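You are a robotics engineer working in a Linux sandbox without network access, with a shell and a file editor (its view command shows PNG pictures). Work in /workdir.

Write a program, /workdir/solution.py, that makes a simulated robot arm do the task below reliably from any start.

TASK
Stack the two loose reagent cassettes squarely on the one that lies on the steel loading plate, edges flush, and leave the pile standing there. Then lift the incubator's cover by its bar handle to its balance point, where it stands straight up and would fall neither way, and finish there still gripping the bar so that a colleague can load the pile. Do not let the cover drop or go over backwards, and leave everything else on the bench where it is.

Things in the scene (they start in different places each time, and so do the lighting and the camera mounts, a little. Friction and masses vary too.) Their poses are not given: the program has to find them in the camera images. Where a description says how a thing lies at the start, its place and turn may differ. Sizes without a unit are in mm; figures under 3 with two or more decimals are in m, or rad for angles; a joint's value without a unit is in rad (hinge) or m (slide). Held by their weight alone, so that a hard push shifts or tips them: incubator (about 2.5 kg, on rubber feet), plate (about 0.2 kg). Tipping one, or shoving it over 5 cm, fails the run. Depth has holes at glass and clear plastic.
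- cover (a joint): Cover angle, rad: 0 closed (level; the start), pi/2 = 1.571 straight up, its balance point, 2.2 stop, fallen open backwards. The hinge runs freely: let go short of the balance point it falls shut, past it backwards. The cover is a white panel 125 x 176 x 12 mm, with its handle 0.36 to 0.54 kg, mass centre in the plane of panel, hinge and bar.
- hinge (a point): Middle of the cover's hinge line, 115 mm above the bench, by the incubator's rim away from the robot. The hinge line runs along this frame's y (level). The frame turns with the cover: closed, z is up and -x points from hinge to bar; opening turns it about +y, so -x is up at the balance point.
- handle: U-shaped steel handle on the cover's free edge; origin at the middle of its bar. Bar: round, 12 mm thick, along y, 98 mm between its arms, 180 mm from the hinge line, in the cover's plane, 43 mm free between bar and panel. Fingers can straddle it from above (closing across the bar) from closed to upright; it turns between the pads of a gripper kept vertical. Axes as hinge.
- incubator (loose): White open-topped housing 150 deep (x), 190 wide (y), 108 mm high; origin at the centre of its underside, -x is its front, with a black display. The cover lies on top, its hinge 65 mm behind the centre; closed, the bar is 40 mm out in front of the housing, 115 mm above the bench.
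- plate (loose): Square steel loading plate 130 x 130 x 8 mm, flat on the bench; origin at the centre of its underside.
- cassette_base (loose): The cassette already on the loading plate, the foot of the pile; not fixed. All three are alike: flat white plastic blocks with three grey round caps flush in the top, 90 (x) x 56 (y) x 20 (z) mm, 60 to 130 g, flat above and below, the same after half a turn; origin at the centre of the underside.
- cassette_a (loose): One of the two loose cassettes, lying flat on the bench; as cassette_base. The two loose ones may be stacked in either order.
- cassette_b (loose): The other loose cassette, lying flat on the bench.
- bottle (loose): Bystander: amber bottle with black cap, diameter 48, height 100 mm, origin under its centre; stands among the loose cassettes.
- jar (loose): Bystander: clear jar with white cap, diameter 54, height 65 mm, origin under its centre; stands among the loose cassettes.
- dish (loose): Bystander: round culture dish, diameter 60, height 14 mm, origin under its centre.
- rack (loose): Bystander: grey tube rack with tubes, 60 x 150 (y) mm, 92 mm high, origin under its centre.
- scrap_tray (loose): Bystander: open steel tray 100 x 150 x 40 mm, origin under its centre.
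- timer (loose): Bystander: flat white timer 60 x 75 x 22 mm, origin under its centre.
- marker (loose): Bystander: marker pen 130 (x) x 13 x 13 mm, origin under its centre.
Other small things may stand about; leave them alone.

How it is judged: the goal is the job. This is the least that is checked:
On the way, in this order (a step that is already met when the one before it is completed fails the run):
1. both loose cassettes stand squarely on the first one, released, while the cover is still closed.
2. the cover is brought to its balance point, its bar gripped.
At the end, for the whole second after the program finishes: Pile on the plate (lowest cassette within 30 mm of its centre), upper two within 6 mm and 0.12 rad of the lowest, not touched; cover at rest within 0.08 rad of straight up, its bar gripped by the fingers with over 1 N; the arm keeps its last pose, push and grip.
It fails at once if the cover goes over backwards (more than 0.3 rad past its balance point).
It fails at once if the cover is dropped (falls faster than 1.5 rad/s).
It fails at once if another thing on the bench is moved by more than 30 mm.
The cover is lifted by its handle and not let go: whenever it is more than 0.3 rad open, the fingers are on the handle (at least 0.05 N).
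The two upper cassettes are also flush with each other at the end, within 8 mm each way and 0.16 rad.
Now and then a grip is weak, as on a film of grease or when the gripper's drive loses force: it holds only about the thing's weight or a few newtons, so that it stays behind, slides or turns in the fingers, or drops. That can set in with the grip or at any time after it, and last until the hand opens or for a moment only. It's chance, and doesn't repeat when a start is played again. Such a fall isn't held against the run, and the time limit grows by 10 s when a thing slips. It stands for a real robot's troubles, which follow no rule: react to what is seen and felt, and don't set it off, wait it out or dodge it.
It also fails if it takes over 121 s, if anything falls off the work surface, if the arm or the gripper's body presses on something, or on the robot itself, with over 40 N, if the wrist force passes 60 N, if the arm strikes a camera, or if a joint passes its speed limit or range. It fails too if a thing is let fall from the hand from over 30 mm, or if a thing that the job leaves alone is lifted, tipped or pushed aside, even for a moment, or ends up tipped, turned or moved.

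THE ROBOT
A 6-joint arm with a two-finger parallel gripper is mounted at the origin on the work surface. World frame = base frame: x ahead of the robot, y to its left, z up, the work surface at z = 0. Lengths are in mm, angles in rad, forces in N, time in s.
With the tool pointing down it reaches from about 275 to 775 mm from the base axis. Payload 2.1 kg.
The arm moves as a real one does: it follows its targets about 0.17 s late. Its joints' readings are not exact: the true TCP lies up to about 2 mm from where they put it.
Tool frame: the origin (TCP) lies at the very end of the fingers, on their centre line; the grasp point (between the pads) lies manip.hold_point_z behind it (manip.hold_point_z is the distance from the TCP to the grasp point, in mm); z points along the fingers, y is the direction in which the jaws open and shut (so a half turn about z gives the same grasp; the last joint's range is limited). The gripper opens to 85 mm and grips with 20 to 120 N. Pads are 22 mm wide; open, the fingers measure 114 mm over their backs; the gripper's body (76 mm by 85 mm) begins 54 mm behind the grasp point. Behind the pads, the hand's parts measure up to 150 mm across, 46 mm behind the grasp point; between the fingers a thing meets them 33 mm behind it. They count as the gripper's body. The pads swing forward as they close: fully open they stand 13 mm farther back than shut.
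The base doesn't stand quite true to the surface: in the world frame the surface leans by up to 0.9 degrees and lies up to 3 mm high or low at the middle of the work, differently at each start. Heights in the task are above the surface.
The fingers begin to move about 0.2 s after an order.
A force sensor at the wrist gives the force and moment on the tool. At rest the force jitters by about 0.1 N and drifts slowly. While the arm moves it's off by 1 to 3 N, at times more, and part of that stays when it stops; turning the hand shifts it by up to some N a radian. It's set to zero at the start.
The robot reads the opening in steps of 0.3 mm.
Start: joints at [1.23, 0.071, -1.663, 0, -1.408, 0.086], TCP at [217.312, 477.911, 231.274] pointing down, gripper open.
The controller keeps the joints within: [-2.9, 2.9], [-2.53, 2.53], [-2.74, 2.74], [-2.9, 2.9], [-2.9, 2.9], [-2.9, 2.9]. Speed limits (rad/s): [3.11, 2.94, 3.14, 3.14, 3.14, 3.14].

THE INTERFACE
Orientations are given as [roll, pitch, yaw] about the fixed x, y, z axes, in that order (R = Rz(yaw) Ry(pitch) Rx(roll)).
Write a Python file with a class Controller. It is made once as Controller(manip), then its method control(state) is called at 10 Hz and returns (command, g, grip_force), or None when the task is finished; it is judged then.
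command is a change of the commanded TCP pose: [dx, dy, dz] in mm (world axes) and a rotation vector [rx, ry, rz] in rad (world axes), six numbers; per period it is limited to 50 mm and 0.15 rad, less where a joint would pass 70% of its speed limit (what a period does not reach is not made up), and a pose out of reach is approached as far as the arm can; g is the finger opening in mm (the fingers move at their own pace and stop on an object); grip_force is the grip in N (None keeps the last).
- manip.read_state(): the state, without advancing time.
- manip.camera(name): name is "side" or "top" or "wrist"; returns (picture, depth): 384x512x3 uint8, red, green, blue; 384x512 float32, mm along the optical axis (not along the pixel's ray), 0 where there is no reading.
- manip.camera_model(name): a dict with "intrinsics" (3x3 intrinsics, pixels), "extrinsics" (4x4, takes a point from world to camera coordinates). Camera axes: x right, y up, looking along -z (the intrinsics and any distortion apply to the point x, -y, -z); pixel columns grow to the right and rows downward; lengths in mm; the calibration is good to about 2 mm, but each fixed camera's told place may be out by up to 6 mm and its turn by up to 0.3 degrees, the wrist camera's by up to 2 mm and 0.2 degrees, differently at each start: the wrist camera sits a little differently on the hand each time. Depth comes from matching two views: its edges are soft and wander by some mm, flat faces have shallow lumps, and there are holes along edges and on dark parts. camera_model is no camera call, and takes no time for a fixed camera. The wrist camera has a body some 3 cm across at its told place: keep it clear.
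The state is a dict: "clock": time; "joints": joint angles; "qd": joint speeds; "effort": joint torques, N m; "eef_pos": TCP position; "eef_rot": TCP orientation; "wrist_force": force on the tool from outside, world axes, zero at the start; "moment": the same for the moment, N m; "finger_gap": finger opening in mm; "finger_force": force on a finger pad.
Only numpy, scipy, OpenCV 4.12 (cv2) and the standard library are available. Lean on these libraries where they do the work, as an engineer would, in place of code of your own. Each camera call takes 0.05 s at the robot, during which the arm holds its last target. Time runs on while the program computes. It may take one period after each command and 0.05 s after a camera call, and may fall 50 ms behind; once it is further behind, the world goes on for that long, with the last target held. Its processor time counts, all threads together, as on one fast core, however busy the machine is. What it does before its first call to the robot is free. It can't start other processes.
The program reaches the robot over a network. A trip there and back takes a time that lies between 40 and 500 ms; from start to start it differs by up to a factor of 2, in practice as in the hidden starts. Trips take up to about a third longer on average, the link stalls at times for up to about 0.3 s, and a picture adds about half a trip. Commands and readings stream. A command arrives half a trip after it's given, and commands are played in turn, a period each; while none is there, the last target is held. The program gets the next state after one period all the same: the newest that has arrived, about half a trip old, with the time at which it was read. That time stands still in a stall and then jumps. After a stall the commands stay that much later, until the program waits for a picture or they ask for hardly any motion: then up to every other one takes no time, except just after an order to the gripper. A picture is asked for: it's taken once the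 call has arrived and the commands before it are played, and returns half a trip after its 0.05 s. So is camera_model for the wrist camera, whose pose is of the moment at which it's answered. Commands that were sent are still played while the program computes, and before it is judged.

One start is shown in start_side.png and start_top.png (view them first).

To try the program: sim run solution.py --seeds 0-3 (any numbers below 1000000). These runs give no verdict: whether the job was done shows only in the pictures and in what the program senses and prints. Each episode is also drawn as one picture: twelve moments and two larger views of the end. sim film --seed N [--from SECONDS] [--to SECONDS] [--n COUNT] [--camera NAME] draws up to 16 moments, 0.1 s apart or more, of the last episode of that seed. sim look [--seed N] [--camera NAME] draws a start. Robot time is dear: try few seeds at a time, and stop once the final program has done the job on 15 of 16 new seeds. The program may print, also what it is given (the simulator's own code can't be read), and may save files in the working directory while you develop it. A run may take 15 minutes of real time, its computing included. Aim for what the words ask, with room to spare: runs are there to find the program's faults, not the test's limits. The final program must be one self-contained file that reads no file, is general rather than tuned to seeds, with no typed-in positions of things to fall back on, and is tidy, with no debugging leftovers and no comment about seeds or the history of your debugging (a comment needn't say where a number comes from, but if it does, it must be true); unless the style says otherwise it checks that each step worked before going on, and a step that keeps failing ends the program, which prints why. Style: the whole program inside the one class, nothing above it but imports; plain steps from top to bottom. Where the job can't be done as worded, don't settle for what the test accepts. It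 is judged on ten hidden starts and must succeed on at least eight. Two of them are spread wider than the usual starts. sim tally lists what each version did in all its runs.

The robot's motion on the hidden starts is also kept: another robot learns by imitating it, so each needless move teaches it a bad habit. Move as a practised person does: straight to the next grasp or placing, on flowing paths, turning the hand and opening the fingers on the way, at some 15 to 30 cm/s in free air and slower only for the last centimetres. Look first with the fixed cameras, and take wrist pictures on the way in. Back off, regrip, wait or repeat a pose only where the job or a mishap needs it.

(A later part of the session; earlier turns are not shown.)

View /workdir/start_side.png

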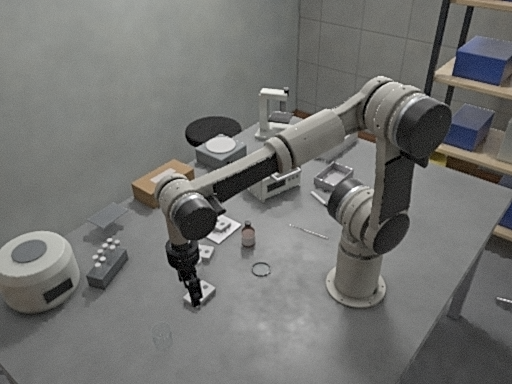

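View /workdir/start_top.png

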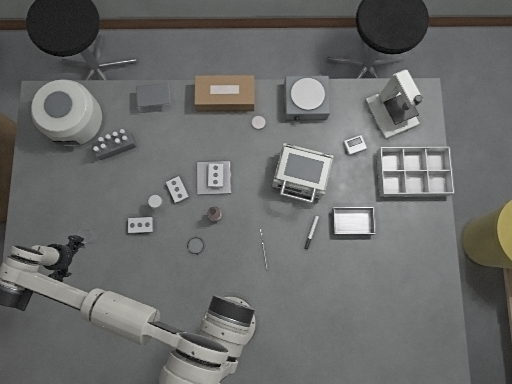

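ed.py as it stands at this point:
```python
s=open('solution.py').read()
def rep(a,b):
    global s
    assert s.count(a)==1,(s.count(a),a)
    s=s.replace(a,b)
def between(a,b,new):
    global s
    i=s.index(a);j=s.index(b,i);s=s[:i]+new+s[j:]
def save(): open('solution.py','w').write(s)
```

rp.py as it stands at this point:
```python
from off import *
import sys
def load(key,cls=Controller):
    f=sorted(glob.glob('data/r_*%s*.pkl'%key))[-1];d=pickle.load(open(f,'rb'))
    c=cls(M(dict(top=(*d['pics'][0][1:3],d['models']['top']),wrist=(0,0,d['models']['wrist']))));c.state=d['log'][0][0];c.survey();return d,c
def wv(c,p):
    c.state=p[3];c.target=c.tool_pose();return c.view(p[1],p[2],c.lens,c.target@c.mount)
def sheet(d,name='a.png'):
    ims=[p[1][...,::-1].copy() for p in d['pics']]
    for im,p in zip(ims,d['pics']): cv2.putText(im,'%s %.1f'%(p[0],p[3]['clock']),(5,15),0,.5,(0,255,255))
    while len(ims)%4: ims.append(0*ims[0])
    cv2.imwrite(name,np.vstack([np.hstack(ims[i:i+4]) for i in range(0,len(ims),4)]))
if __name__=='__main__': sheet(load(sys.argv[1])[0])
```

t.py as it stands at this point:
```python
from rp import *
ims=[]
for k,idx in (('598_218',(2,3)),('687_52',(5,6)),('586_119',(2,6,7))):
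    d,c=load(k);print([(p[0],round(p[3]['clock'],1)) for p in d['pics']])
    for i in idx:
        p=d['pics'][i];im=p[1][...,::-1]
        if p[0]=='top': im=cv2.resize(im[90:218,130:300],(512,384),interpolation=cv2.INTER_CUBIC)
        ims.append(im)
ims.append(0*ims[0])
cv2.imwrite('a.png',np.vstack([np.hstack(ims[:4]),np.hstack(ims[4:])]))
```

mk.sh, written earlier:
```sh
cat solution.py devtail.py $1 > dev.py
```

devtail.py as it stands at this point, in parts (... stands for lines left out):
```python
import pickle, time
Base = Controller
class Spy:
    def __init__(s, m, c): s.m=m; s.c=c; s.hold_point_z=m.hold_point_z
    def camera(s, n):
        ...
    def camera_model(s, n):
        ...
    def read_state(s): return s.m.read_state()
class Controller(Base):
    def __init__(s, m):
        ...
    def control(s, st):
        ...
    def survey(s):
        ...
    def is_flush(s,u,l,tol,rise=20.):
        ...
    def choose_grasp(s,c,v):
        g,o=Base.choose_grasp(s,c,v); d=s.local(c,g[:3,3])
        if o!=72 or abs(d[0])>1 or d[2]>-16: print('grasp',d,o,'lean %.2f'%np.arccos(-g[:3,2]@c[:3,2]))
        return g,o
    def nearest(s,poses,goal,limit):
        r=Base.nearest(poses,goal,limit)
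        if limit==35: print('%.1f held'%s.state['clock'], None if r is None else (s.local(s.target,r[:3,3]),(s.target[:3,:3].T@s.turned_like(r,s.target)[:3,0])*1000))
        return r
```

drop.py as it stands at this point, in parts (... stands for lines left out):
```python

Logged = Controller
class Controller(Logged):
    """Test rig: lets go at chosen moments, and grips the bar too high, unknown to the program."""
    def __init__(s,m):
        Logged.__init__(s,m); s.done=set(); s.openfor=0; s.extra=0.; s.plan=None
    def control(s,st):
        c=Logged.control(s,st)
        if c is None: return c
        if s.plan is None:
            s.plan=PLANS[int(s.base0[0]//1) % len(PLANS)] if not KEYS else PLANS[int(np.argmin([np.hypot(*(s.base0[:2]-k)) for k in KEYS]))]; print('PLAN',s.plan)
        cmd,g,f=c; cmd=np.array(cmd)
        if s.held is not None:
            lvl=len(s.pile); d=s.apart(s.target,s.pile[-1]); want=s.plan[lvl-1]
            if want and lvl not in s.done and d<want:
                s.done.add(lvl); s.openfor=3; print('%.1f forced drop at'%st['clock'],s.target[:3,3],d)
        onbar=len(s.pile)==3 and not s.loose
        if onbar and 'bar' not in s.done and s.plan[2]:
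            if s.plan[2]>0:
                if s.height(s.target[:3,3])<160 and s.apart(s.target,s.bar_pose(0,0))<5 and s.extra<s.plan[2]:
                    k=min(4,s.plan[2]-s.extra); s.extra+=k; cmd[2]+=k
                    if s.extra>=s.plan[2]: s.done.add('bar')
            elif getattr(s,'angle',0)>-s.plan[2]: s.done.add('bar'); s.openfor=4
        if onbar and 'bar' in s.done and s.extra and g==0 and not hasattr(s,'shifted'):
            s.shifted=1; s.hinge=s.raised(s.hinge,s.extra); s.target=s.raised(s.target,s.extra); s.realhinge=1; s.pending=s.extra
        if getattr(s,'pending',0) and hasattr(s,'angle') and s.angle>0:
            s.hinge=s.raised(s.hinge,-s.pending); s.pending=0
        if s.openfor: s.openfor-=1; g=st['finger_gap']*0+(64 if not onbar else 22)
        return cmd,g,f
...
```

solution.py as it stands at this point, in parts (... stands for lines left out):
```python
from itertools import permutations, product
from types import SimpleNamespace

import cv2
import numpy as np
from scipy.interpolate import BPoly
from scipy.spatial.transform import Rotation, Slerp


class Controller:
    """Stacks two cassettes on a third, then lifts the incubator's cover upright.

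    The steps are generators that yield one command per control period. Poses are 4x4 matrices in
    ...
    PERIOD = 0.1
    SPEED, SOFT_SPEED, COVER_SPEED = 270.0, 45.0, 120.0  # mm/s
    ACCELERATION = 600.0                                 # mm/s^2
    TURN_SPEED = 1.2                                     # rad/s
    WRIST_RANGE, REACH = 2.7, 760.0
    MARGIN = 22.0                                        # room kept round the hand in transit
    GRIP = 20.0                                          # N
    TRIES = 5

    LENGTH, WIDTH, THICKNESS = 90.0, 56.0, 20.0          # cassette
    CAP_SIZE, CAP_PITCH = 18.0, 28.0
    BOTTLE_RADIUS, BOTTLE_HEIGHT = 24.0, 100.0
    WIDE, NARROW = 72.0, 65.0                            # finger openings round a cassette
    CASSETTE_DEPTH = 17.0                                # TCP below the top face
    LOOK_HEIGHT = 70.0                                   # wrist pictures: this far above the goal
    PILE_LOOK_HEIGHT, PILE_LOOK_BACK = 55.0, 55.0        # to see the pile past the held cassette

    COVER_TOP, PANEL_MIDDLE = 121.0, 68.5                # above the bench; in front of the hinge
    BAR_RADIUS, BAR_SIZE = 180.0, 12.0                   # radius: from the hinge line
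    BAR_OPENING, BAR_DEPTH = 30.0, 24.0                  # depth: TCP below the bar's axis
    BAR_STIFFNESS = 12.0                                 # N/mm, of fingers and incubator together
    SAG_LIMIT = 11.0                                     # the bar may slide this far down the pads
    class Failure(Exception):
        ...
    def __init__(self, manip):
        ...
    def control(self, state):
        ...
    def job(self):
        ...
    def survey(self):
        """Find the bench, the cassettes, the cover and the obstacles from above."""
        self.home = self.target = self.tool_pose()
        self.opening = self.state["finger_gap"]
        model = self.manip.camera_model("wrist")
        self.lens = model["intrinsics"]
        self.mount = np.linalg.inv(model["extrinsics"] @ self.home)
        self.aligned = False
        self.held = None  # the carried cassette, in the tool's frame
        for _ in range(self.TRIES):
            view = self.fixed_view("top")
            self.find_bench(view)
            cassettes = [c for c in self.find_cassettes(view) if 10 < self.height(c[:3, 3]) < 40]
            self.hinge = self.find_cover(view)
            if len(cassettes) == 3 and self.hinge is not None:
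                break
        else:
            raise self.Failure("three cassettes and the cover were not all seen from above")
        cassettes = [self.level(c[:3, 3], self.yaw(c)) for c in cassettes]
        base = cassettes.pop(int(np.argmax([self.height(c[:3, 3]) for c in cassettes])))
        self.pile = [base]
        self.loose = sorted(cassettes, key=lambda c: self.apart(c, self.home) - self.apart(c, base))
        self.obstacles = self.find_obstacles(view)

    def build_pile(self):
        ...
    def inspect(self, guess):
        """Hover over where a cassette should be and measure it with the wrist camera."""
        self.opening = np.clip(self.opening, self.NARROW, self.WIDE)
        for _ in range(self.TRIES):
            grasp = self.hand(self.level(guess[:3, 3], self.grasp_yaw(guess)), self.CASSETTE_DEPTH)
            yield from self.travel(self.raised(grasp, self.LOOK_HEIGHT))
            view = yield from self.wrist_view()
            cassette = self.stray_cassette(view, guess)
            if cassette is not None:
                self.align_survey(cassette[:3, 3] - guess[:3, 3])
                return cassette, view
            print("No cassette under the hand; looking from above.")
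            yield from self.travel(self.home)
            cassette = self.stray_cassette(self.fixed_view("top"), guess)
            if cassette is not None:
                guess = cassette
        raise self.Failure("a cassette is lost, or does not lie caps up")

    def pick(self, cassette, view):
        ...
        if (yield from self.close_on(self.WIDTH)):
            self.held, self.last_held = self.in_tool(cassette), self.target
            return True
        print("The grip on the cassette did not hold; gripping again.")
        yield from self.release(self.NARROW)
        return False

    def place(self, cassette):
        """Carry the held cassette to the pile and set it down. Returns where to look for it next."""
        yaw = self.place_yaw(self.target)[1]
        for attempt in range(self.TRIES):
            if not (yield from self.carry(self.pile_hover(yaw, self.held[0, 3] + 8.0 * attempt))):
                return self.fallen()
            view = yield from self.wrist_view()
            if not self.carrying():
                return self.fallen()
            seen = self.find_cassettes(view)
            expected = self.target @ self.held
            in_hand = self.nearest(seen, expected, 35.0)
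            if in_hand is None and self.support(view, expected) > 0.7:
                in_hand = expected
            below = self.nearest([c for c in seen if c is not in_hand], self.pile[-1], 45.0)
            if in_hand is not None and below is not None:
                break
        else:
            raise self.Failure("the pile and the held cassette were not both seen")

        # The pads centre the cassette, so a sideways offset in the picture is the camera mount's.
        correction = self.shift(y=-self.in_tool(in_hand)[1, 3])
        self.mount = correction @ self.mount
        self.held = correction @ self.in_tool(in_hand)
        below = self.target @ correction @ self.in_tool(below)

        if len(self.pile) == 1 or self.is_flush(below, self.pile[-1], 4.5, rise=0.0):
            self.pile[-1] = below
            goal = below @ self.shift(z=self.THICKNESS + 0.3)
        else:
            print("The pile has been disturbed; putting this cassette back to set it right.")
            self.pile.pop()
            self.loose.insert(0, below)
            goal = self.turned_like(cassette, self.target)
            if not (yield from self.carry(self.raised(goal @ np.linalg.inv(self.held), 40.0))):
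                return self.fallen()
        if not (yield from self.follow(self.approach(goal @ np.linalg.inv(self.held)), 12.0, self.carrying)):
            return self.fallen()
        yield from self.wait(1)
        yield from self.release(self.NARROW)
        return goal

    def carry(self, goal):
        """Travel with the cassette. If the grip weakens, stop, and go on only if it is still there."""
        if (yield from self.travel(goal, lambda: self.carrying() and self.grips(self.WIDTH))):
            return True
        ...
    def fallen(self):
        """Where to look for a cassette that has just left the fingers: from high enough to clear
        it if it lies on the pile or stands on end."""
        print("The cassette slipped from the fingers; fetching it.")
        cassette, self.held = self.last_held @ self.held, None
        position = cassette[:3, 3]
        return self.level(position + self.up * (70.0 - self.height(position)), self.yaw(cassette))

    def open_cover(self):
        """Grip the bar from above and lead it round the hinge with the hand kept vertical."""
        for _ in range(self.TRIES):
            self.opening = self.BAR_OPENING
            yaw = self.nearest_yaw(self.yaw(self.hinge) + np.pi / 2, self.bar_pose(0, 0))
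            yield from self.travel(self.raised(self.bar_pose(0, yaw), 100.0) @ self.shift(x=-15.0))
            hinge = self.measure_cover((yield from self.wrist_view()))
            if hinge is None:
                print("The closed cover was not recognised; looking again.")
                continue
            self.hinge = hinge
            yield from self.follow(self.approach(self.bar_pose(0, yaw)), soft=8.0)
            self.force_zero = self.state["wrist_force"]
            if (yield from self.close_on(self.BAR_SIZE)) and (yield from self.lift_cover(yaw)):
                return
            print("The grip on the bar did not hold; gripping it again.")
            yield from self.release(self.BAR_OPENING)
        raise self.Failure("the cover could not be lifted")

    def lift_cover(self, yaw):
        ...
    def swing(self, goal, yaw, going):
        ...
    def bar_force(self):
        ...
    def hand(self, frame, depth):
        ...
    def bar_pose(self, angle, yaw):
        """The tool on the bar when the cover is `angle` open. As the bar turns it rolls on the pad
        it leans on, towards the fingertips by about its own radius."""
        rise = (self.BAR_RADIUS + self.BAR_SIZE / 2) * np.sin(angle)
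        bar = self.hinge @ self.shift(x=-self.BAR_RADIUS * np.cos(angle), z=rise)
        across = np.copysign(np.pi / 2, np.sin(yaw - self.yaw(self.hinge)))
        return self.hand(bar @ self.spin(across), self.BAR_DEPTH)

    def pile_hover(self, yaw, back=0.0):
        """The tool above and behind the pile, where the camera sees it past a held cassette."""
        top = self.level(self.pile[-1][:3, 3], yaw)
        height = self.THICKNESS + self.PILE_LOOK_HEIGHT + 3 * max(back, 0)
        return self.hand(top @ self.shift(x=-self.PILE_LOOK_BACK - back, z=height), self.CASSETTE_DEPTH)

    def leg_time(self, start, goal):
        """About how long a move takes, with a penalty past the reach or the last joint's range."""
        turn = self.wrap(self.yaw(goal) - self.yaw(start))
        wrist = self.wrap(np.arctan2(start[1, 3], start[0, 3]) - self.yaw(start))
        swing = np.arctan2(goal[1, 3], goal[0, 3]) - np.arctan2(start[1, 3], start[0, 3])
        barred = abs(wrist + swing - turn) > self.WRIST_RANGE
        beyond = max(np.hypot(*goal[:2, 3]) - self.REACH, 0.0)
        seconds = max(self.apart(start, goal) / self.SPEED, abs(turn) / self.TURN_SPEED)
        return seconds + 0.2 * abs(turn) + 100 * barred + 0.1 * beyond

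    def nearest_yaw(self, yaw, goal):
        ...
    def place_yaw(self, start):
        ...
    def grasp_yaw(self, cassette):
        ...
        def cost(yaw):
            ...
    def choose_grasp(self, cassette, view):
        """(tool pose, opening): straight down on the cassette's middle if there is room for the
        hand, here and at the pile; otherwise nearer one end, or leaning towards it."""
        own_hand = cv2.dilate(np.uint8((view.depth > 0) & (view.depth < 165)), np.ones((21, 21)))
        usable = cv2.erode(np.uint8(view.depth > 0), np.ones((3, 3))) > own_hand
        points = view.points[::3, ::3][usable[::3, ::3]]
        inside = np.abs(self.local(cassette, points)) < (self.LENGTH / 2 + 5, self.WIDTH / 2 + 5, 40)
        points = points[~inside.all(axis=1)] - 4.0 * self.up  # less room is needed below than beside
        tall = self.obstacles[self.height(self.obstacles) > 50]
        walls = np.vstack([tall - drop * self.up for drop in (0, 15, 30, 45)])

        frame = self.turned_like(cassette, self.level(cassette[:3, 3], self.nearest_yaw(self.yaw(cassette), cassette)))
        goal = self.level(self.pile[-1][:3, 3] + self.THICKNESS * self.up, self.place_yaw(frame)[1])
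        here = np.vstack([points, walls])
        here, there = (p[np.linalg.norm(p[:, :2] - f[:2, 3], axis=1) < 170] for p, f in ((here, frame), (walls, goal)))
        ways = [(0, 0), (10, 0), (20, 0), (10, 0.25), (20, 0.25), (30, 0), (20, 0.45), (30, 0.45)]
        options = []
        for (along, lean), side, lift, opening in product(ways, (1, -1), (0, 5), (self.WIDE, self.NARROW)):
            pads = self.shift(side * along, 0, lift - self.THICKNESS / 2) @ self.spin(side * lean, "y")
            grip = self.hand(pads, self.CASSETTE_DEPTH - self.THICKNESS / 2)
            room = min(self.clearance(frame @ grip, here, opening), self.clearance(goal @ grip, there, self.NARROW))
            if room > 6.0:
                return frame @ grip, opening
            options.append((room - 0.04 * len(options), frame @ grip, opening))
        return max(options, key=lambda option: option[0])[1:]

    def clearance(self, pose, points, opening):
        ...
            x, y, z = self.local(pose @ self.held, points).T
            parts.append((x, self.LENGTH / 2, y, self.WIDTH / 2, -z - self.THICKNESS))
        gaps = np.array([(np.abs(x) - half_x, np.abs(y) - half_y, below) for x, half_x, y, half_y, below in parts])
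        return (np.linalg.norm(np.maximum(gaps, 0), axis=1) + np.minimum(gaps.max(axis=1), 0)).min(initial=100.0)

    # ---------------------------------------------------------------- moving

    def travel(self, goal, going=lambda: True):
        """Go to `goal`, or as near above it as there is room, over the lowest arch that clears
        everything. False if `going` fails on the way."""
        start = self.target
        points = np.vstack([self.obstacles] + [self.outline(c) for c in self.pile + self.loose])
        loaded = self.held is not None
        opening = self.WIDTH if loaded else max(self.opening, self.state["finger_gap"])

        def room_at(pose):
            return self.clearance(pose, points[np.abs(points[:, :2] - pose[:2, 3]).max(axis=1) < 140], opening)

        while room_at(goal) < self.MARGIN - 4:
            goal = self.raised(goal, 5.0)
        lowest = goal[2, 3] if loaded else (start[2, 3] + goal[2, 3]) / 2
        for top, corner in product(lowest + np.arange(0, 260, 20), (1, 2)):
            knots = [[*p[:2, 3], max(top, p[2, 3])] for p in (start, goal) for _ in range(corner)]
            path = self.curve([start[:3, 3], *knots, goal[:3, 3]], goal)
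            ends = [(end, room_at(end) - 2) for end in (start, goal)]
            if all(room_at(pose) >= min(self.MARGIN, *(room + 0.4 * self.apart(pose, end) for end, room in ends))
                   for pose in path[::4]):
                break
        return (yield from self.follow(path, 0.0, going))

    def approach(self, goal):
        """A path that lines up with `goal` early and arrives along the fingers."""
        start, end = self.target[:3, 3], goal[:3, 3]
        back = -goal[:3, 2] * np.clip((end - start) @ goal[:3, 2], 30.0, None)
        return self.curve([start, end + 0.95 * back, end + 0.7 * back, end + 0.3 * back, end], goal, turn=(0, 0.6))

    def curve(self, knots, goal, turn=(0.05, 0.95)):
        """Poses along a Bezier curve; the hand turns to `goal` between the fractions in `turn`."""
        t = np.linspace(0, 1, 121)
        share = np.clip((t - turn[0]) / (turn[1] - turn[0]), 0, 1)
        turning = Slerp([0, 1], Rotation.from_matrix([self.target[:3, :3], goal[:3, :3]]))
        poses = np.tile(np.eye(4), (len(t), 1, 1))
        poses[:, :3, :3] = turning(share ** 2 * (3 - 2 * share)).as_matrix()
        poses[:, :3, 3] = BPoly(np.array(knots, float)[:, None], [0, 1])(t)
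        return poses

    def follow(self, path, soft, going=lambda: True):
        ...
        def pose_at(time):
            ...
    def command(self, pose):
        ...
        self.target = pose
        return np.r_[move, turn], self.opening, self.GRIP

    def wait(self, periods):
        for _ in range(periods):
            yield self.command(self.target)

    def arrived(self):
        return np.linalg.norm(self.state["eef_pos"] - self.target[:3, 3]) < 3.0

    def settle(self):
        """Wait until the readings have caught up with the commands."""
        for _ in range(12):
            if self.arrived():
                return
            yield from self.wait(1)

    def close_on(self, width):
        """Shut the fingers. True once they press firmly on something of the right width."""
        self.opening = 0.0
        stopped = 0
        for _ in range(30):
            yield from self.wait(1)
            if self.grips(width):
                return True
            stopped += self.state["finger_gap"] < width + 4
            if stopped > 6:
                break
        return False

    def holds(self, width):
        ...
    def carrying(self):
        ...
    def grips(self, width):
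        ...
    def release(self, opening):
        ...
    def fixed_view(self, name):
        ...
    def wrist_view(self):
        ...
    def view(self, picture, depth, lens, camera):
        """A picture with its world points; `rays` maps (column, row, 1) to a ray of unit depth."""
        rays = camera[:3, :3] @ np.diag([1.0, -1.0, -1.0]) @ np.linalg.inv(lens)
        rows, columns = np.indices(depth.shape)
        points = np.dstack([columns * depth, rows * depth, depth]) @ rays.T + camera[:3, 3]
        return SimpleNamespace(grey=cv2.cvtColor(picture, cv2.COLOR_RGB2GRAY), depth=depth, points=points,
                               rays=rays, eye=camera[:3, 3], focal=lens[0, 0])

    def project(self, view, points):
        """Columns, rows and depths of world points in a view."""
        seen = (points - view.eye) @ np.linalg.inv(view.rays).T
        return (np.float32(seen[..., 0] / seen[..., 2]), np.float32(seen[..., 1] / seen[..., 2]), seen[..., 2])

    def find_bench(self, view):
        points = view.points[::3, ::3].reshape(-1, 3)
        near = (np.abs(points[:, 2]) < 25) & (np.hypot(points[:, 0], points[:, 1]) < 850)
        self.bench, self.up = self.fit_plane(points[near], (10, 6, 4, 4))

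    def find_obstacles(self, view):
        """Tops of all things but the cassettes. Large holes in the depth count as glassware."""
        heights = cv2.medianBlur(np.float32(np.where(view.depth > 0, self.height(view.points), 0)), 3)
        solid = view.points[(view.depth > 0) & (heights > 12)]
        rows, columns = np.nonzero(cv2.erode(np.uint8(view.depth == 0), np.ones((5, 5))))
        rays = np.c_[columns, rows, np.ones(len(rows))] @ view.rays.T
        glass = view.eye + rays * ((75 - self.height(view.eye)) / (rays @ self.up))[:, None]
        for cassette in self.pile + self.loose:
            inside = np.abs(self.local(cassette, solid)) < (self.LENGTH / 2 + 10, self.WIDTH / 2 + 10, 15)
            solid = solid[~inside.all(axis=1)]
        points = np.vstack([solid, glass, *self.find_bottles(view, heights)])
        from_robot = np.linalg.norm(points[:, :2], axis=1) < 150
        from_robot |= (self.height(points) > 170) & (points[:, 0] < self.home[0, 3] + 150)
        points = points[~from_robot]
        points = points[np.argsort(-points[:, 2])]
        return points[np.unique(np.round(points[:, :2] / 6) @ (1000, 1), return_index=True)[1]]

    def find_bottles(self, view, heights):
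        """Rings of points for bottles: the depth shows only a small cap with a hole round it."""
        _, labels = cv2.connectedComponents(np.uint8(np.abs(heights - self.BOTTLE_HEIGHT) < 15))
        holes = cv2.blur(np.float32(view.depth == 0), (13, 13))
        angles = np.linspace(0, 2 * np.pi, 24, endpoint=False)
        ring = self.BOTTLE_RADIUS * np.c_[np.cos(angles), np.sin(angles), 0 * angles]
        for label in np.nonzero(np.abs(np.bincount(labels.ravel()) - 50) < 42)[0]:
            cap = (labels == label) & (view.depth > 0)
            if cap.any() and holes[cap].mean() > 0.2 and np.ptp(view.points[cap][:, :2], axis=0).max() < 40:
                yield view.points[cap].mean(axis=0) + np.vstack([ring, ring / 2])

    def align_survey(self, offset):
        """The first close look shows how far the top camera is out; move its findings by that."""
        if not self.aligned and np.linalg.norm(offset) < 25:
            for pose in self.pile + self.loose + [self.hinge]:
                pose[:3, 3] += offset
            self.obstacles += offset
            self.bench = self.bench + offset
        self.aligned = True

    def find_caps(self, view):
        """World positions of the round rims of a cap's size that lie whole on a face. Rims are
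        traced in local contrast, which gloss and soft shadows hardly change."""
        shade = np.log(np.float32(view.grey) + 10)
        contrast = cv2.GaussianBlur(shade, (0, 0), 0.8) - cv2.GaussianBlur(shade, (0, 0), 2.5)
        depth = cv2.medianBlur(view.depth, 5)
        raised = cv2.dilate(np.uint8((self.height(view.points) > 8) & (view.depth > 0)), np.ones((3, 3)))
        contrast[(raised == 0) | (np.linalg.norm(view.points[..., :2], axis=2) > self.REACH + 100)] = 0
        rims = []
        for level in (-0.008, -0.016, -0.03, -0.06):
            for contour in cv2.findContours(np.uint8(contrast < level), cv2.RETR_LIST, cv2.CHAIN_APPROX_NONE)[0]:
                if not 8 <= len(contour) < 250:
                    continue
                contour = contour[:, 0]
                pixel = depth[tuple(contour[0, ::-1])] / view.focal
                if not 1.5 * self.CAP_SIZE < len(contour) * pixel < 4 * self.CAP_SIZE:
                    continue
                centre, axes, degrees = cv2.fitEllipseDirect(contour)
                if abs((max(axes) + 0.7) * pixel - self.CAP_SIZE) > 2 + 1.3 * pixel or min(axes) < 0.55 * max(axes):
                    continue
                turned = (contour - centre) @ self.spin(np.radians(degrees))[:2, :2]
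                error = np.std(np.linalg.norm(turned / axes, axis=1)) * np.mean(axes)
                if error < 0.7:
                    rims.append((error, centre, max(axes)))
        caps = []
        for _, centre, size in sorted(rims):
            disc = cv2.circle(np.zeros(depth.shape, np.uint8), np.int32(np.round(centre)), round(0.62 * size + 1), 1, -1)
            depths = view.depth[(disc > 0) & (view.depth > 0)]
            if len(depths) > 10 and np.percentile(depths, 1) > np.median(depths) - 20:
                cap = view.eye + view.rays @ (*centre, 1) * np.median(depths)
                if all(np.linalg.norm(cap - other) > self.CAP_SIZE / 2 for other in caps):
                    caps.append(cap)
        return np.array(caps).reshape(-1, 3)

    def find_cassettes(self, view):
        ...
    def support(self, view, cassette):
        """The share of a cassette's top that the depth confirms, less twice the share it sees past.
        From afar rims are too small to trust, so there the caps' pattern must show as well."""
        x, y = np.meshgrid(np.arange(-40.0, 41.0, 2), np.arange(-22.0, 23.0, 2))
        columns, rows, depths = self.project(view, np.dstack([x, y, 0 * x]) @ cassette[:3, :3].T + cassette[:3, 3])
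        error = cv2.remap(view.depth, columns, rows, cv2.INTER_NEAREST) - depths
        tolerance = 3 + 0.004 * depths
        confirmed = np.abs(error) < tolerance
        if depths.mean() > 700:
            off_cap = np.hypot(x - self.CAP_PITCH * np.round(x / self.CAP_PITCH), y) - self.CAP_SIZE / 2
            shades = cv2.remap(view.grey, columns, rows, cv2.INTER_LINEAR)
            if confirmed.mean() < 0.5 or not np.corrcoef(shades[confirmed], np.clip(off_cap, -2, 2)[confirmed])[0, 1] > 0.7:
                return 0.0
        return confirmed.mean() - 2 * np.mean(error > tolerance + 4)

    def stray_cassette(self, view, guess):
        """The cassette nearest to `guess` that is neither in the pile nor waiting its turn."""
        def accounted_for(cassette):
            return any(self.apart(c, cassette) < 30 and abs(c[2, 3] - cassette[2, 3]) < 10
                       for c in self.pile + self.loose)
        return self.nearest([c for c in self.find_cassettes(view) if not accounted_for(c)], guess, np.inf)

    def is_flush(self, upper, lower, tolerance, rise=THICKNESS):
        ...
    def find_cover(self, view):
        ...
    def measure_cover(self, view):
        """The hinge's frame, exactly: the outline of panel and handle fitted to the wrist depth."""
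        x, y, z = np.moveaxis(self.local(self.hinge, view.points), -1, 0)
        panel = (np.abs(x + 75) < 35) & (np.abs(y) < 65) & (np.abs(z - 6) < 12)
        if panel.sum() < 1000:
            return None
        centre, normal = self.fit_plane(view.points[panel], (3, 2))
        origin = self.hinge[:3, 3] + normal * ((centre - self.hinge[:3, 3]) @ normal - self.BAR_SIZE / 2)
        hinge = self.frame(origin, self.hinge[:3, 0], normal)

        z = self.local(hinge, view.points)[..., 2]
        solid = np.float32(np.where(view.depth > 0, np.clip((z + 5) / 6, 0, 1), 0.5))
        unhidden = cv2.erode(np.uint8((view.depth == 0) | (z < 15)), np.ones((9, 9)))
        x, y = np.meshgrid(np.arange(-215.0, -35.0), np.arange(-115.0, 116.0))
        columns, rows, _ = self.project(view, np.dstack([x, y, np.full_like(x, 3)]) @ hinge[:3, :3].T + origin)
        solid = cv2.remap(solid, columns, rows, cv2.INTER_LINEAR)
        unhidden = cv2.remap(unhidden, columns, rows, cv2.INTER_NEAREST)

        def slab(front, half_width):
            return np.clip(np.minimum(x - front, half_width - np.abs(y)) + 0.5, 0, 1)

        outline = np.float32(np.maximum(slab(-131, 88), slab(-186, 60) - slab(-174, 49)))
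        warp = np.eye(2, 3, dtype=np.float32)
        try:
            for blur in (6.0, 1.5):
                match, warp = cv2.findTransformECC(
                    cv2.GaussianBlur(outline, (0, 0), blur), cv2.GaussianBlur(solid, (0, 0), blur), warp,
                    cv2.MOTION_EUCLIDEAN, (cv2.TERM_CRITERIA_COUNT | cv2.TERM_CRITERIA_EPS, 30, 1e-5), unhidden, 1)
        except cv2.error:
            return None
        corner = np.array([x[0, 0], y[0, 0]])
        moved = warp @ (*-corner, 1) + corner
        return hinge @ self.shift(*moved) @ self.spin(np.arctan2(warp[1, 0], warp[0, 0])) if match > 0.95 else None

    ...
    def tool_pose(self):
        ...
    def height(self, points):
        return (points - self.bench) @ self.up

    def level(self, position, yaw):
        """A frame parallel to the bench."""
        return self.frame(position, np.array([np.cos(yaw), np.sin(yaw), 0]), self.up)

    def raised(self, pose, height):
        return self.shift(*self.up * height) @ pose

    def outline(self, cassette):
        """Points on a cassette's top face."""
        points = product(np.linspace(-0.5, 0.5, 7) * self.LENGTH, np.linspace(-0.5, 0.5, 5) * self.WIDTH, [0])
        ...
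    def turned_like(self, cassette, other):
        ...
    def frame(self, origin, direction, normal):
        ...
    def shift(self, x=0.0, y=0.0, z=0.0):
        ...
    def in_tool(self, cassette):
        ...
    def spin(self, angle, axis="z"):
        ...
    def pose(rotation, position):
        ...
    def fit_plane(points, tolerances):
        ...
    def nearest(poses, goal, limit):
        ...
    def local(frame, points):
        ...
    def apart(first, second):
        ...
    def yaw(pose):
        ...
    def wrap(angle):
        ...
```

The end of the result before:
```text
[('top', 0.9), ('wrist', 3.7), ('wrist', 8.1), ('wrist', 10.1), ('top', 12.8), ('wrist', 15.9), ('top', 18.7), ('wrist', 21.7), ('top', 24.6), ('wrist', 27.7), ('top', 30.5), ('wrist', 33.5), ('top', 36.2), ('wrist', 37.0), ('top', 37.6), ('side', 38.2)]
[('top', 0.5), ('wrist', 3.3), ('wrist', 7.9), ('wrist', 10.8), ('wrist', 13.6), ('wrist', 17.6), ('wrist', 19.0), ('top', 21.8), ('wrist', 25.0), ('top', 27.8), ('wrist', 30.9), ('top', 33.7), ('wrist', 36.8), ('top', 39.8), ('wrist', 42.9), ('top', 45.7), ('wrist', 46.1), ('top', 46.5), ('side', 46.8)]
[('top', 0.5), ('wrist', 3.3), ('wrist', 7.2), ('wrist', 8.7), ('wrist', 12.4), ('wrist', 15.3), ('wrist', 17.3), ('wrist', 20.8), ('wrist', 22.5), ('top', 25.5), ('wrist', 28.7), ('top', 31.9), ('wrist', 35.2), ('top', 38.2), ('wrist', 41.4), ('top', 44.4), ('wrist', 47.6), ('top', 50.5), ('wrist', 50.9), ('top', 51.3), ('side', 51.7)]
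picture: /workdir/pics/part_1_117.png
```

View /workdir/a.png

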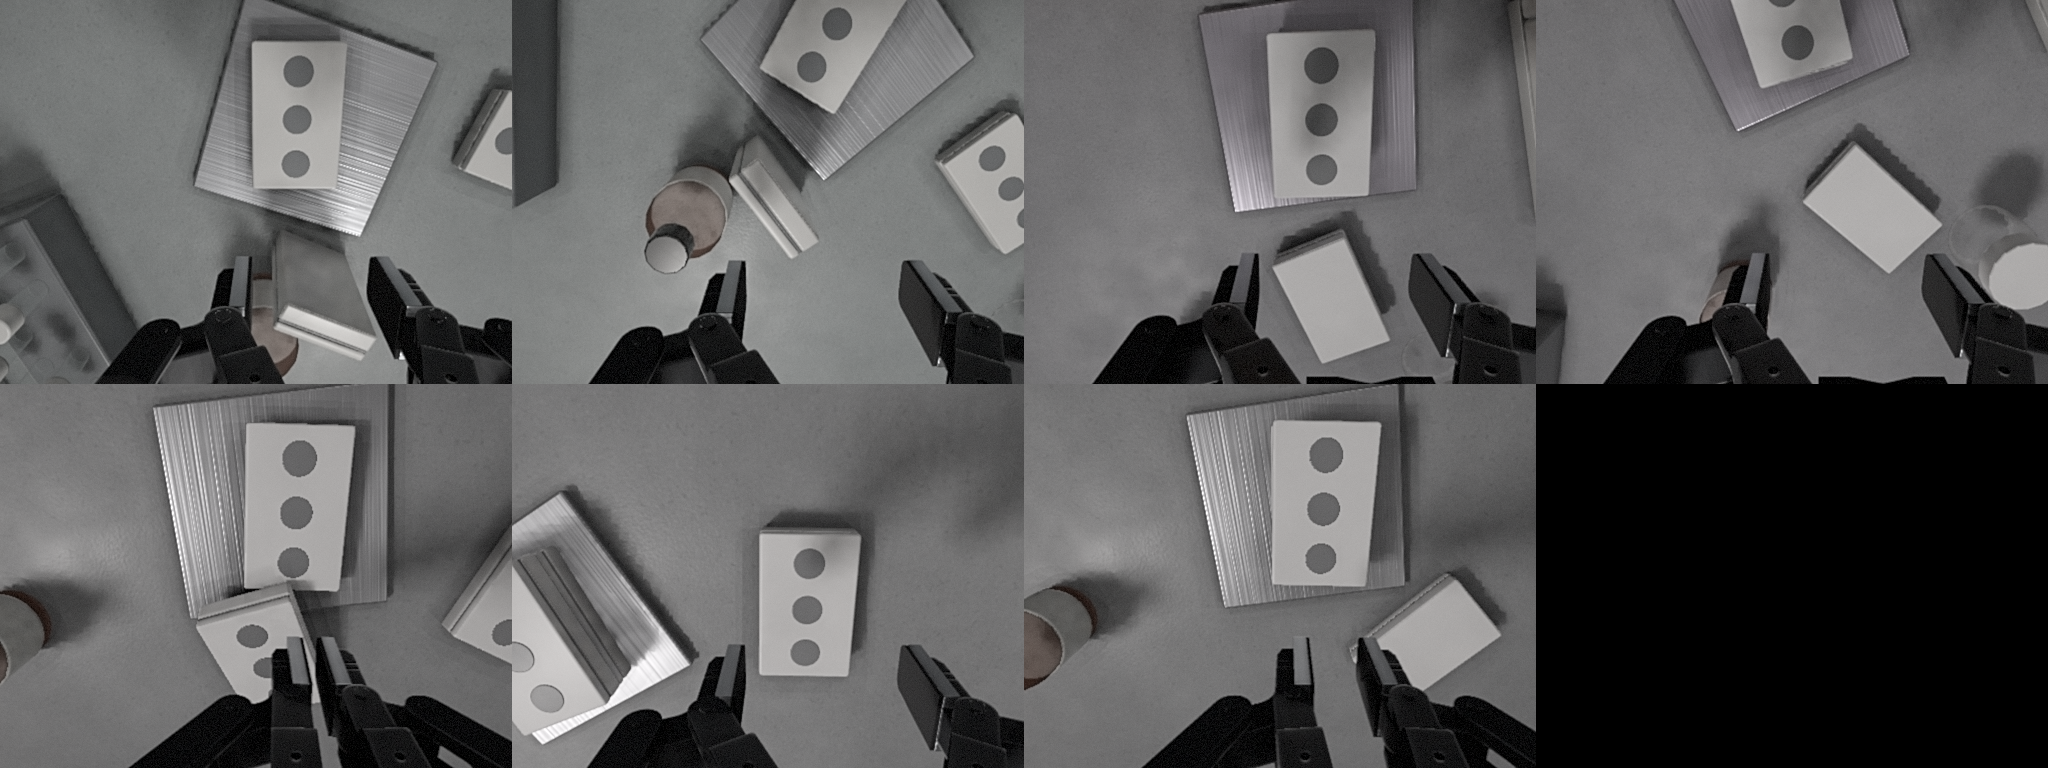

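```bash
cd /workdir; python3 - <<'E'
from ed import *
rep("    CASSETTE_DEPTH = 17.0 ","    CASSETTE_DEPTH = 18.5 ")
between("    PILE_LOOK_HEIGHT, PILE","\n","    PILE_LOOK_HEIGHT, PILE_LOOK_BACK = 11.0, 34.0        # the pile's far cap shows past the load")
rep("""        cassettes = [self.level(c[:3, 3], self.yaw(c)) for c in cassettes]
        base = cassettes.pop(int(np.argmax([self.height(c[:3, 3]) for c in cassettes])))
        self.pile = [base]
        self.loose = sorted(cassettes, key=lambda c: self.apart(c, self.home) - self.apart(c, base))
""","""        *loose, base = sorted(cassettes, key=lambda c: self.height(c[:3, 3]))
        loose.sort(key=lambda c: self.apart(c, self.home) - self.apart(c, base))
        self.pile = [self.lying(base, self.PLATE + self.THICKNESS)]
        self.loose = [self.lying(c, self.THICKNESS) for c in loose]
""")
rep("        self.obstacles = self.find_obstacles(view)","        self.obstacles, self.glass = self.find_obstacles(view)")
rep("    CAP_SIZE, CAP_PITCH = 18.0, 28.0\n","    CAP_SIZE, CAP_PITCH = 18.0, 28.0\n    PLATE = 8.0                                          # its thickness\n")
rep("""            cassette = self.stray_cassette(self.fixed_view("top"), guess)
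            if cassette is not None:
                guess = cassette
""","""            guess = self.stray_cassette(self.fixed_view("top"), guess)
            if guess is None:
                break
""")
between("    def place(","    def open_cover",'''    def place(self, cassette):
        """Carry the held cassette to the pile and set it down. Returns where to look for it next."""
        yaw, misses = self.place_yaw(self.target)[1], 0
        for _ in range(self.TRIES):
            firm = self.grips(self.WIDTH)  # a grip that weakens on the way calls for a stop and a look
            there = yield from self.travel(self.pile_hover(yaw, misses),
                                           lambda: self.carrying() and (self.grips(self.WIDTH) or not firm))
            view = (yield from self.wrist_view()) if self.carrying() else None
            if not self.carrying():
                return self.fallen()
            below = self.measure_pile(view) if self.measure_held(view) and there else None
            if below is not None:
                break
            misses += there
        else:
            raise self.Failure("the pile and the held cassette were not both seen")

        if len(self.pile) == 1 or self.is_flush(below, self.pile[-1], 4.5, rise=0.0):
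            self.pile[-1] = below
            goal = below @ self.shift(z=self.THICKNESS + 0.2)
        else:
            print("The pile has been disturbed; putting this cassette back to set it right.")
            self.pile.pop()
            self.loose.insert(0, below)
            goal = self.turned_like(cassette, self.target)
            if not (yield from self.travel(self.raised(goal @ np.linalg.inv(self.held), 20.0), self.carrying)):
                return self.fallen()
        if not (yield from self.follow(self.approach(goal @ np.linalg.inv(self.held)), 10.0, self.carrying)):
            return self.fallen()
        yield from self.wait(1)
        yield from self.release(self.NARROW)
        return goal

    def fallen(self):
        """Where to look for a cassette that has just left the fingers: from high enough to clear
        it if it lies on the pile or stands on end."""
        print("The cassette slipped from the fingers; fetching it.")
        cassette, self.held = self.last_held @ self.held, None
        return self.lying(cassette, 65.0)

''')
between("    def pile_hover(","    def leg_time",'''    def pile_hover(self, yaw, misses=0):
        """The tool holding its load just over the pile and a little short of it; further back and
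        higher for each look that has missed the pile."""
        tilt = 0.0 if self.held is None else self.LENGTH / 2 * abs(self.held[2, 0])
        x, _, z = (0.0, 0.0, -self.CASSETTE_DEPTH) if self.held is None else self.held[:3, 3]
        back = x + self.PILE_LOOK_BACK + 22.0 * misses
        height = tilt + self.THICKNESS + self.PILE_LOOK_HEIGHT + 45.0 * misses
        return self.hand(self.level(self.pile[-1][:3, 3], yaw) @ self.shift(x=-back, z=height), -z)

''')
rep("- 4.0 * self.up  # less","- 5.0 * self.up  # less")
between("    def travel(","    def curve",'''    def travel(self, goal, going=lambda: True):
        """Go to `goal`, or as near above it as there is room, by the shortest way that clears
        everything; a load is kept low. False if `going` fails on the way."""
        start, loaded = self.target, self.held is not None
        opening = self.WIDTH if loaded else max(self.opening, self.state["finger_gap"])
        # Cassettes are measured closely, so they get half the margin above them.
        cassettes = np.vstack([self.outline(c) for c in self.pile + self.loose]) - self.up * (self.MARGIN / 2 + 1)
        points = np.vstack([self.obstacles, self.glass, cassettes])

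        def room_at(pose):
            return self.clearance(pose, points[np.abs(points[:, :2] - pose[:2, 3]).max(axis=1) < 140], opening)

        while room_at(goal) < self.MARGIN - 6:
            goal = self.raised(goal, 5.0)
        ends = [(end, room_at(end) - 2) for end in (start, goal)]
        first, last = start[:3, 3], goal[:3, 3]
        sideways = np.cross(self.up, last - first) / max(self.apart(start, goal), 100.0)
        lowest = last[2] if loaded else (first[2] + last[2]) / 2
        detours = product(range(0, 261, 20), (0, 40, -40, 80, -80, 120, -120) if loaded else (0,))
        for rise, swerve in sorted(detours, key=lambda detour: 2 * detour[0] + abs(detour[1])):
            over = [np.r_[p[:2], max(lowest + rise, p[2])] for p in (first, last)]
            inner = [over[0] + swerve * sideways, over[1] + swerve * sideways] if loaded or rise > 40 else []
            path = self.curve([first, over[0], *inner, over[1], last], goal)
            if all(room_at(pose) >= min(self.MARGIN, *(room + 0.4 * self.apart(pose, end) for end, room in ends))
                   for pose in path[::4]):
                break
        return (yield from self.follow(path, 0.0, going))

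    def approach(self, goal):
        """A path that lines up with `goal` early and arrives along the fingers."""
        start, end = self.target[:3, 3], goal[:3, 3]
        back = -goal[:3, 2] * max((end - start) @ goal[:3, 2] - 8.0, 8.0)
        return self.curve([start, end + back, end + 0.8 * back, end + 0.4 * back, end], goal, turn=(0, 0.6))

''')
between("    def arrived(","    def close_on",'''    def settle(self):
        """Wait until the readings have caught up with the commands."""
        for _ in range(12):
            if np.linalg.norm(self.state["eef_pos"] - self.target[:3, 3]) < 3.0:
                return
            yield from self.wait(1)

''')
between("    def find_obstacles(","    def find_bottles",'''    def find_obstacles(self, view):
        """Points on the tops of all things but the cassettes, and over the holes that glass leaves."""
        heights = cv2.medianBlur(np.float32(np.where(view.depth > 0, self.height(view.points), 0)), 3)
        solid = view.points[(view.depth > 0) & (heights > 15)]
        for cassette in self.pile + self.loose:
            inside = np.abs(self.local(cassette, solid)) < (self.LENGTH / 2 + 12, self.WIDTH / 2 + 12, 25)
            solid = solid[~inside.all(axis=1)]
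        own_arm = np.linalg.norm(solid[:, :2], axis=1) < 150
        own_arm |= (self.height(solid) > 170) & (solid[:, 0] < self.home[0, 3] + 150)
        solid = np.vstack([solid[~own_arm], *self.find_bottles(view, heights)])
        solid = solid[np.argsort(-solid[:, 2])]
        solid = solid[np.unique(np.round(solid[:, :2] / 6) @ (1000, 1), return_index=True)[1]]

        rows, columns = np.nonzero(cv2.erode(np.uint8(view.depth == 0), np.ones((3, 3))))
        rays = np.c_[columns, rows, np.ones(len(rows))] @ view.rays.T
        return solid, view.eye + rays * ((self.GLASS_HEIGHT - self.height(view.eye)) / (rays @ self.up))[:, None]

''')
rep("    BOTTLE_RADIUS, BOTTLE_HEIGHT = 24.0, 100.0\n","    BOTTLE_RADIUS, BOTTLE_HEIGHT = 24.0, 100.0\n    GLASS_HEIGHT = 70.0                                  # assumed where the depth has a hole\n")
rep("""            self.obstacles += offset
            self.bench = self.bench + offset
""","""            for points in (self.obstacles, self.glass, self.bench):
                points += offset
""")
rep("np.percentile(depths, 1) > np.median(depths) - 20","np.percentile(depths, 2) > 0.992 * np.median(depths) - 8")
rep('''    def stray_cassette(''','''    def measure_held(self, view):
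        """Find how the cassette sits in the hand. False if it is not there to be seen."""
        expected = self.target @ self.held
        cassette = self.nearest(self.find_cassettes(view), expected, 25.0)
        if cassette is None:
            return self.support(view, expected) > 0.7
        # The pads centre the cassette, so a sideways offset in the picture is the camera mount's.
        correction = self.shift(y=-self.in_tool(cassette)[1, 3])
        self.mount, self.held = correction @ self.mount, correction @ self.in_tool(cassette)
        offset = self.target[:3, :3] @ correction[:3, 3]
        view.eye, view.points = view.eye + offset, view.points + offset
        return True

    def measure_pile(self, view):
        """The pile's top, past the held cassette: by two caps, or by its far cap and its far end."""
        expected = self.turned_like(self.pile[-1], self.target)
        load = self.target @ self.held
        seen = [c for c in self.find_cassettes(view) if np.linalg.norm(c[:3, 3] - load[:3, 3]) > 15]
        top = self.nearest(seen, expected, 45.0)
        if top is not None:
            return self.turned_like(top, self.target)
        far_cap = self.nearest([self.shift(*cap) for cap in self.find_caps(view)], expected @ self.shift(self.CAP_PITCH), 10.0)
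        if far_cap is None:
            return None
        end = self.frame(far_cap[:3, 3], expected[:3, 0], expected[:3, 2])

        # The direction in which the shades along the end's edge add up to the sharpest step.
        x, y = np.meshgrid(self.LENGTH / 2 - self.CAP_PITCH + np.arange(-3, 1.6, 0.25), np.arange(-23.0, 23.5, 0.5))
        turns, steps = np.linspace(-0.09, 0.09, 73), []
        for turn in turns:
            columns, rows, _ = self.project(view, end @ self.spin(turn), x, y)
            shades = cv2.remap(np.float32(view.grey), columns, rows, cv2.INTER_LINEAR)
            steps.append(np.sum(np.diff(shades.mean(axis=0)) ** 2))
        turn = turns[np.argmax(gaussian_filter1d(steps, 2, mode="nearest"))]
        top = end @ self.spin(turn) @ self.shift(-self.CAP_PITCH)
        return top if abs(turn) < 0.08 and self.support(view, top) > 0.15 else None

    def stray_cassette(''')
rep("from scipy.spatial","from scipy.ndimage import gaussian_filter1d\nfrom scipy.spatial")
between("    def project(","    def find_bench",'''    def project(self, view, frame, x, y):
        """Columns, rows and depths, in a view, of the points x, y of a frame's plane."""
        points = np.dstack([x, y]) @ frame[:3, :2].T + frame[:3, 3]
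        columns, rows, depths = np.moveaxis((points - view.eye) @ np.linalg.inv(view.rays).T, -1, 0)
        return np.float32(columns / depths), np.float32(rows / depths), depths

''')
rep("self.project(view, np.dstack([x, y, 0 * x]) @ cassette[:3, :3].T + cassette[:3, 3])","self.project(view, cassette, x, y)")
rep("self.project(view, np.dstack([x, y, np.full_like(x, 3)]) @ hinge[:3, :3].T + origin)","self.project(view, hinge @ self.shift(z=3.0), x, y)")
rep('''    def raised(''','''    def lying(self, cassette, height):
        """The cassette laid level, its top `height` above the bench."""
        position = cassette[:3, 3]
        return self.level(position + self.up * (height - self.height(position)), self.yaw(cassette))

    def raised(''')
save()
E
cat > t.py <<'E'
from rp import *
for f in sorted(glob.glob('data/r_*.pkl')):
    if 'none' in f: continue
    d,c=load(f[7:-4]);base=c.pile[0];out=[]
    for p in d['pics'][:-3]:
        if p[0]!='wrist' or not 50<p[3]['finger_gap']<60: continue
        v=wv(c,p);seen=c.find_cassettes(v);ref=[q for q in seen if c.local(c.target,q[:3,3])[2]>30 and c.apart(q,base)<25]
        if not ref: continue
        ref=c.turned_like(ref[0],c.target);c.held=c.shift(z=-17);c.pile=[ref@c.spin(.03)@c.shift(2,2)]
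        keep=c.find_cassettes;c.find_cassettes=lambda v:[];q=c.measure_pile(v);c.find_cassettes=keep
        out.append(None if q is None else round(c.wrap(c.yaw(q)-c.yaw(ref))*1000))
        if len(out)==1: out.append('top %d'%(c.wrap(c.yaw(c.turned_like(base,ref))-c.yaw(ref))*1000))
    print(f[18:],out,len(c.glass))
E
python3 t.py
```

```text
669_182.pkl [5, 'top 18', -3] 1698
586_119.pkl [0, 'top 27', 2, 7, None, None] 1625
598_217.pkl [-5, 'top -10', 0, 5, 73, None] 1561
679_152.pkl [5, 'top 3', 0] 1588
687_52.pkl [0, 'top 13', 2] 1577
589_15.pkl [-2, 'top 1', -2] 1711
707_4.pkl [None, 'top 57', 5] 1616
598_218.pkl [-3, 'top -10', 5] 1561
598_218.pkl [] 1561
687_52.pkl [0, 'top 12'] 1577
586_119.pkl [2, 'top 27'] 1625
```

```bash
cd /workdir; python3 - <<'E'
from ed import *
rep("np.linspace(-0.09, 0.09, 73)","np.linspace(-0.15, 0.15, 101)");rep("abs(turn) < 0.08","abs(turn) < 0.13");save()
s=open('devtail.py').read()
i=s.index("    def nearest(")
s=s[:i]+'''    def measure_held(s,v):
        r=Base.measure_held(s,v); print('%.1f held'%s.state['clock'],r,s.held[:3,3],s.held[:3,0]*1000); return r
    def measure_pile(s,v):
        r=Base.measure_pile(s,v); o=None if r is None else np.linalg.inv(s.turned_like(s.pile[-1],r))@r
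        print('   pile',None if r is None else (s.local(s.target,r[:3,3]),'vs prior',o[:3,3],round(s.yaw(o),3))); return r
    def swing(s,*a):
        yield from Base.swing(s,*a); print('%.1f swing angle %.2f sag %.1f'%(s.state['clock'],s.angle,s.sag))
'''
open('devtail.py','w').write(s)
E
cat > drop.py <<'E'

Logged = Controller
class Controller(Logged):
    """Test rig: lets go at chosen moments, and grips the bar too high, unknown to the program."""
    def __init__(s,m):
        Logged.__init__(s,m); s.done=set(); s.openfor=0; s.plan=None; s.high=0
    def bar_pose(s,a,y):
        return s.raised(Logged.bar_pose(s,a,y),s.high)
    def measure_cover(s,v):
        if s.plan[2]>0 and 'bar' not in s.done: s.done.add('bar'); s.high=s.plan[2]
        return Logged.measure_cover(s,v)
    def swing(s,goal,yaw,going):
        # fade the offset out over the first part of the lift, where it only changes the cover's angle
        for c in Logged.swing(s,goal,yaw,going):
            s.high=max(0,s.high-6); yield c
    def control(s,st):
        c=Logged.control(s,st)
        if c is None: return c
        if s.plan is None:
            s.plan=PLANS[int(np.argmin([np.hypot(*(s.base0[:2]-k)) for k in KEYS]))]; print('PLAN',s.plan)
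        cmd,g,f=c
        if s.held is not None:
            lvl=len(s.pile); d=s.apart(s.target,s.pile[-1]); want=s.plan[lvl-1]
            if want and lvl not in s.done and d<want:
                s.done.add(lvl); s.openfor=3; print('%.1f forced drop at'%st['clock'],s.target[:3,3],d)
        onbar=len(s.pile)==3 and not s.loose
        if onbar and 'bar' not in s.done and s.plan[2]<0 and getattr(s,'angle',0)>-s.plan[2]: s.done.add('bar'); s.openfor=4
        if s.openfor: s.openfor-=1; g=(64 if not onbar else 22)
        return cmd,g,f
KEYS=[(598,218),(687,52),(589,15),(586,119)]
PLANS=[(40,0,-0.1),(0,40,8),(110,25,15),(75,75,0)]
E
sh mk.sh drop.py; sim run dev.py --seeds 0,5,117,2
```

```text
seed 0: ran (44.97 s, 0.92 s of it while the program computed)
  peaks (forces smoothed over 0.04 s; joint_speed as a share of its limit): {'wrist_N': 13.8, 'joint_speed': 0.38}
  printed:
    /workdir/dev.py:823: RuntimeWarning: invalid value encountered in arccos
      if o!=72 or abs(d[0])>1 or d[2]>-16: print('grasp',d,o,'lean %.2f'%np.arccos(-g[:3,2]@c[:3,2]))
    PLAN (40, 0, -0.1)
    6.5 forced drop at [561.43 230.94  44.39] 37.54836434829824
    The cassette slipped from the fingers; fetching it.
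    grasp [ 30.    0.  -13.5] 65.0 lean nan
    13.7 held True [ 30.38   0.   -12.65] [999.93 -11.82   1.54]
       pile (array([62.57, -5.63, 17.87]), 'vs prior', array([-1.27,  5.66,  0.41]), np.float64(0.033))
    16.7 flush 20.0 True [-0.55  0.94 21.06] mrad [2.81 2.39 1.76]
    23.4 held True [  0.4    0.   -18.27] [1000.      0.18   -0.4 ]
       pile (array([34.51, -0.24, 13.66]), 'vs prior', array([ 0.41,  0.27, -0.54]), np.float64(-0.015))
    23.4 flush 0.0 True [-0.41 -0.27 -0.54] mrad [ -0.  -0. -15.]
    26.3 flush 20.0 True [-0.2   0.54 20.52] mrad [ 0.85  0.09 -0.63]
    33.7 swing angle 1.03 sag 0.0
    33.8 swing angle 1.03 sag 0.0
    The grip on the bar did not hold; gripping it again.
    41.0 swing angle 1.57 sag 0.0
    Done: the pile stands flush and the cover is held upright.
    /workdir/data/r_1799221007_598_218.pkl end t=41.5 [-0.65  3.8   0.24] 11.055 20.274881422519684
seed 5: ran (35.31 s, 0.92 s of it while the program computed)
  peaks (forces smoothed over 0.04 s; joint_speed as a share of its limit): {'wrist_N': 14.62, 'joint_speed': 0.48}
  printed:
    PLAN (0, 40, 8)
    8.0 held True [ -0.35   0.   -19.26] [999.99   3.5    0.14]
       pile (array([33.81, -2.89, 12.54]), 'vs prior', array([0.2 , 3.12, 0.07]), np.float64(-0.012))
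    10.6 flush 20.0 True [-0.45 -0.4  20.34] mrad [-1.24  3.78  0.01]
    16.7 forced drop at [656.13  67.03  63.9 ] 34.23569252494656
    17.6 held True [-3.38  0.   -6.38] [999.9 -12.8   5.3]
       pile (array([33.9 ,  1.31, 13.4 ]), 'vs prior', array([-0.17, -1.1 ,  0.3 ]), np.float64(-0.009))
    17.6 flush 0.0 True [-0.17 -1.1   0.3 ] mrad [-0. -0. -9.]
    20.3 flush 20.0 False [-1.07 -3.15 19.59] mrad [  1.66  -0.4  -13.89]
    23.1 held True [ -0.06   0.   -17.1 ] [1000.      0.62    1.4 ]
       pile (array([34.01, -2.82, 13.09]), 'vs prior', array([ 0.16,  2.78, -0.52]), np.float64(-0.0))
    23.1 flush 0.0 True [ 0.16  2.78 -0.52] mrad [-0. -0. -0.]
    25.7 flush 20.0 True [-0.35  0.05 20.2 ] mrad [0.48 0.2  1.23]
    32.5 swing angle 1.57 sag 9.1
    Done: the pile stands flush and the cover is held upright.
    /workdir/data/r_1799221002_687_52.pkl end t=32.8 [ 0.31  4.3  -0.33] 11.055 19.823725819587708
seed 117: ran (44.79 s, 0.91 s of it while the program computed)
  peaks (forces smoothed over 0.04 s; joint_speed as a share of its limit): {'wrist_N': 25.49, 'joint_speed': 0.46}
  printed:
    /workdir/dev.py:823: RuntimeWarning: invalid value encountered in arccos
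      if o!=72 or abs(d[0])>1 or d[2]>-16: print('grasp',d,o,'lean %.2f'%np.arccos(-g[:3,2]@c[:3,2]))
    PLAN (110, 25, 15)
    6.2 forced drop at [543.08 102.61  38.44] 106.6239821724189
    The cassette slipped from the fingers; fetching it.
    grasp [ -0.   -0.  -13.5] 72.0 lean nan
    12.9 held True [ -0.84   0.   -11.62] [1000.     -0.53   -1.3 ]
       pile (array([33.93, -0.26, 16.31]), 'vs prior', array([0.11, 1.22, 1.39]), np.float64(-0.009))
    15.7 flush 20.0 True [-0.22 -0.53 20.47] mrad [-0.53 -1.47 -2.41]
    The cassette slipped from the fingers; fetching it.
    26.0 held True [ -0.58   0.   -16.76] [1000.      1.33    0.69]
       pile (array([33.52,  1.67, 13.52]), 'vs prior', array([-0.25, -0.83, -0.58]), np.float64(-0.0))
    26.0 flush 0.0 True [-0.25 -0.83 -0.58] mrad [-0. -0. -0.]
    26.2 forced drop at [569.62   8.88  60.09] 22.278625566488568
    28.7 flush 20.0 False [-19.65  -0.33  20.69] mrad [-3.28 -0.75 -9.62]
    31.4 held True [ -0.41   0.   -16.87] [1000.     -0.63    2.45]
       pile (array([36.73, -0.79, 12.67]), 'vs prior', array([2.97, 0.78, 0.27]), np.float64(0.006))
    31.4 flush 0.0 True [2.97 0.78 0.27] mrad [-0. -0.  6.]
    34.1 flush 20.0 True [-0.26  0.26 20.42] mrad [-0.55 -0.56  1.6 ]
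    41.5 swing angle 1.57 sag 9.8
    Done: the pile stands flush and the cover is held upright.
    /workdir/data/r_1799221021_589_15.pkl end t=41.9 [-1.22  4.05  9.53] 11.055 22.41034895181656
seed 2: ran (31.33 s, 1.03 s of it while the program computed)
  peaks (forces smoothed over 0.04 s; joint_speed as a share of its limit): {'wrist_N': 26.91, 'joint_speed': 0.29}
  printed:
    PLAN (75, 75, 0)
    5.6 forced drop at [548.19 179.6   40.35] 72.63048762104714
    The cassette slipped from the fingers; fetching it.
    grasp [ 20.   -0.  -18.5] 72.0 lean 0.00
    12.0 held True [ 20.19   0.   -17.63] [1000.      1.55    2.3 ]
       pile None
    13.6 held True [ 20.2    0.   -17.63] [999.99   2.31   2.59]
       pile None
    15.3 held True [ 20.21   0.   -17.64] [999.99   2.39   2.71]
       pile (array([105.94,  30.53, 103.28]), 'vs prior', array([  7.8 , -30.52,   0.24]), np.float64(0.194))
    18.5 flush 20.0 True [ 0.21  0.42 20.6 ] mrad [-2.2  -1.5   1.67]
    22.6 forced drop at [510.4   56.75  78.26] 69.72245481255852
    The cassette slipped from the fingers; fetching it.
    No cassette under the hand; looking from above.
    Stopped: a cassette is lost, or does not lie caps up
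    /workdir/data/r_1799221000_586_119.pkl end t=28.0 [ 0.19 -0.58  0.17] 64.99000000000001 0.0
seed 0 drawn, picture: /workdir/pics/film_25_0.png
seed 2 drawn, picture: /workdir/pics/film_25_2.png
seed 5 drawn, picture: /workdir/pics/film_25_5.png
seed 117 drawn, picture: /workdir/pics/film_25_117.png
4 run
```

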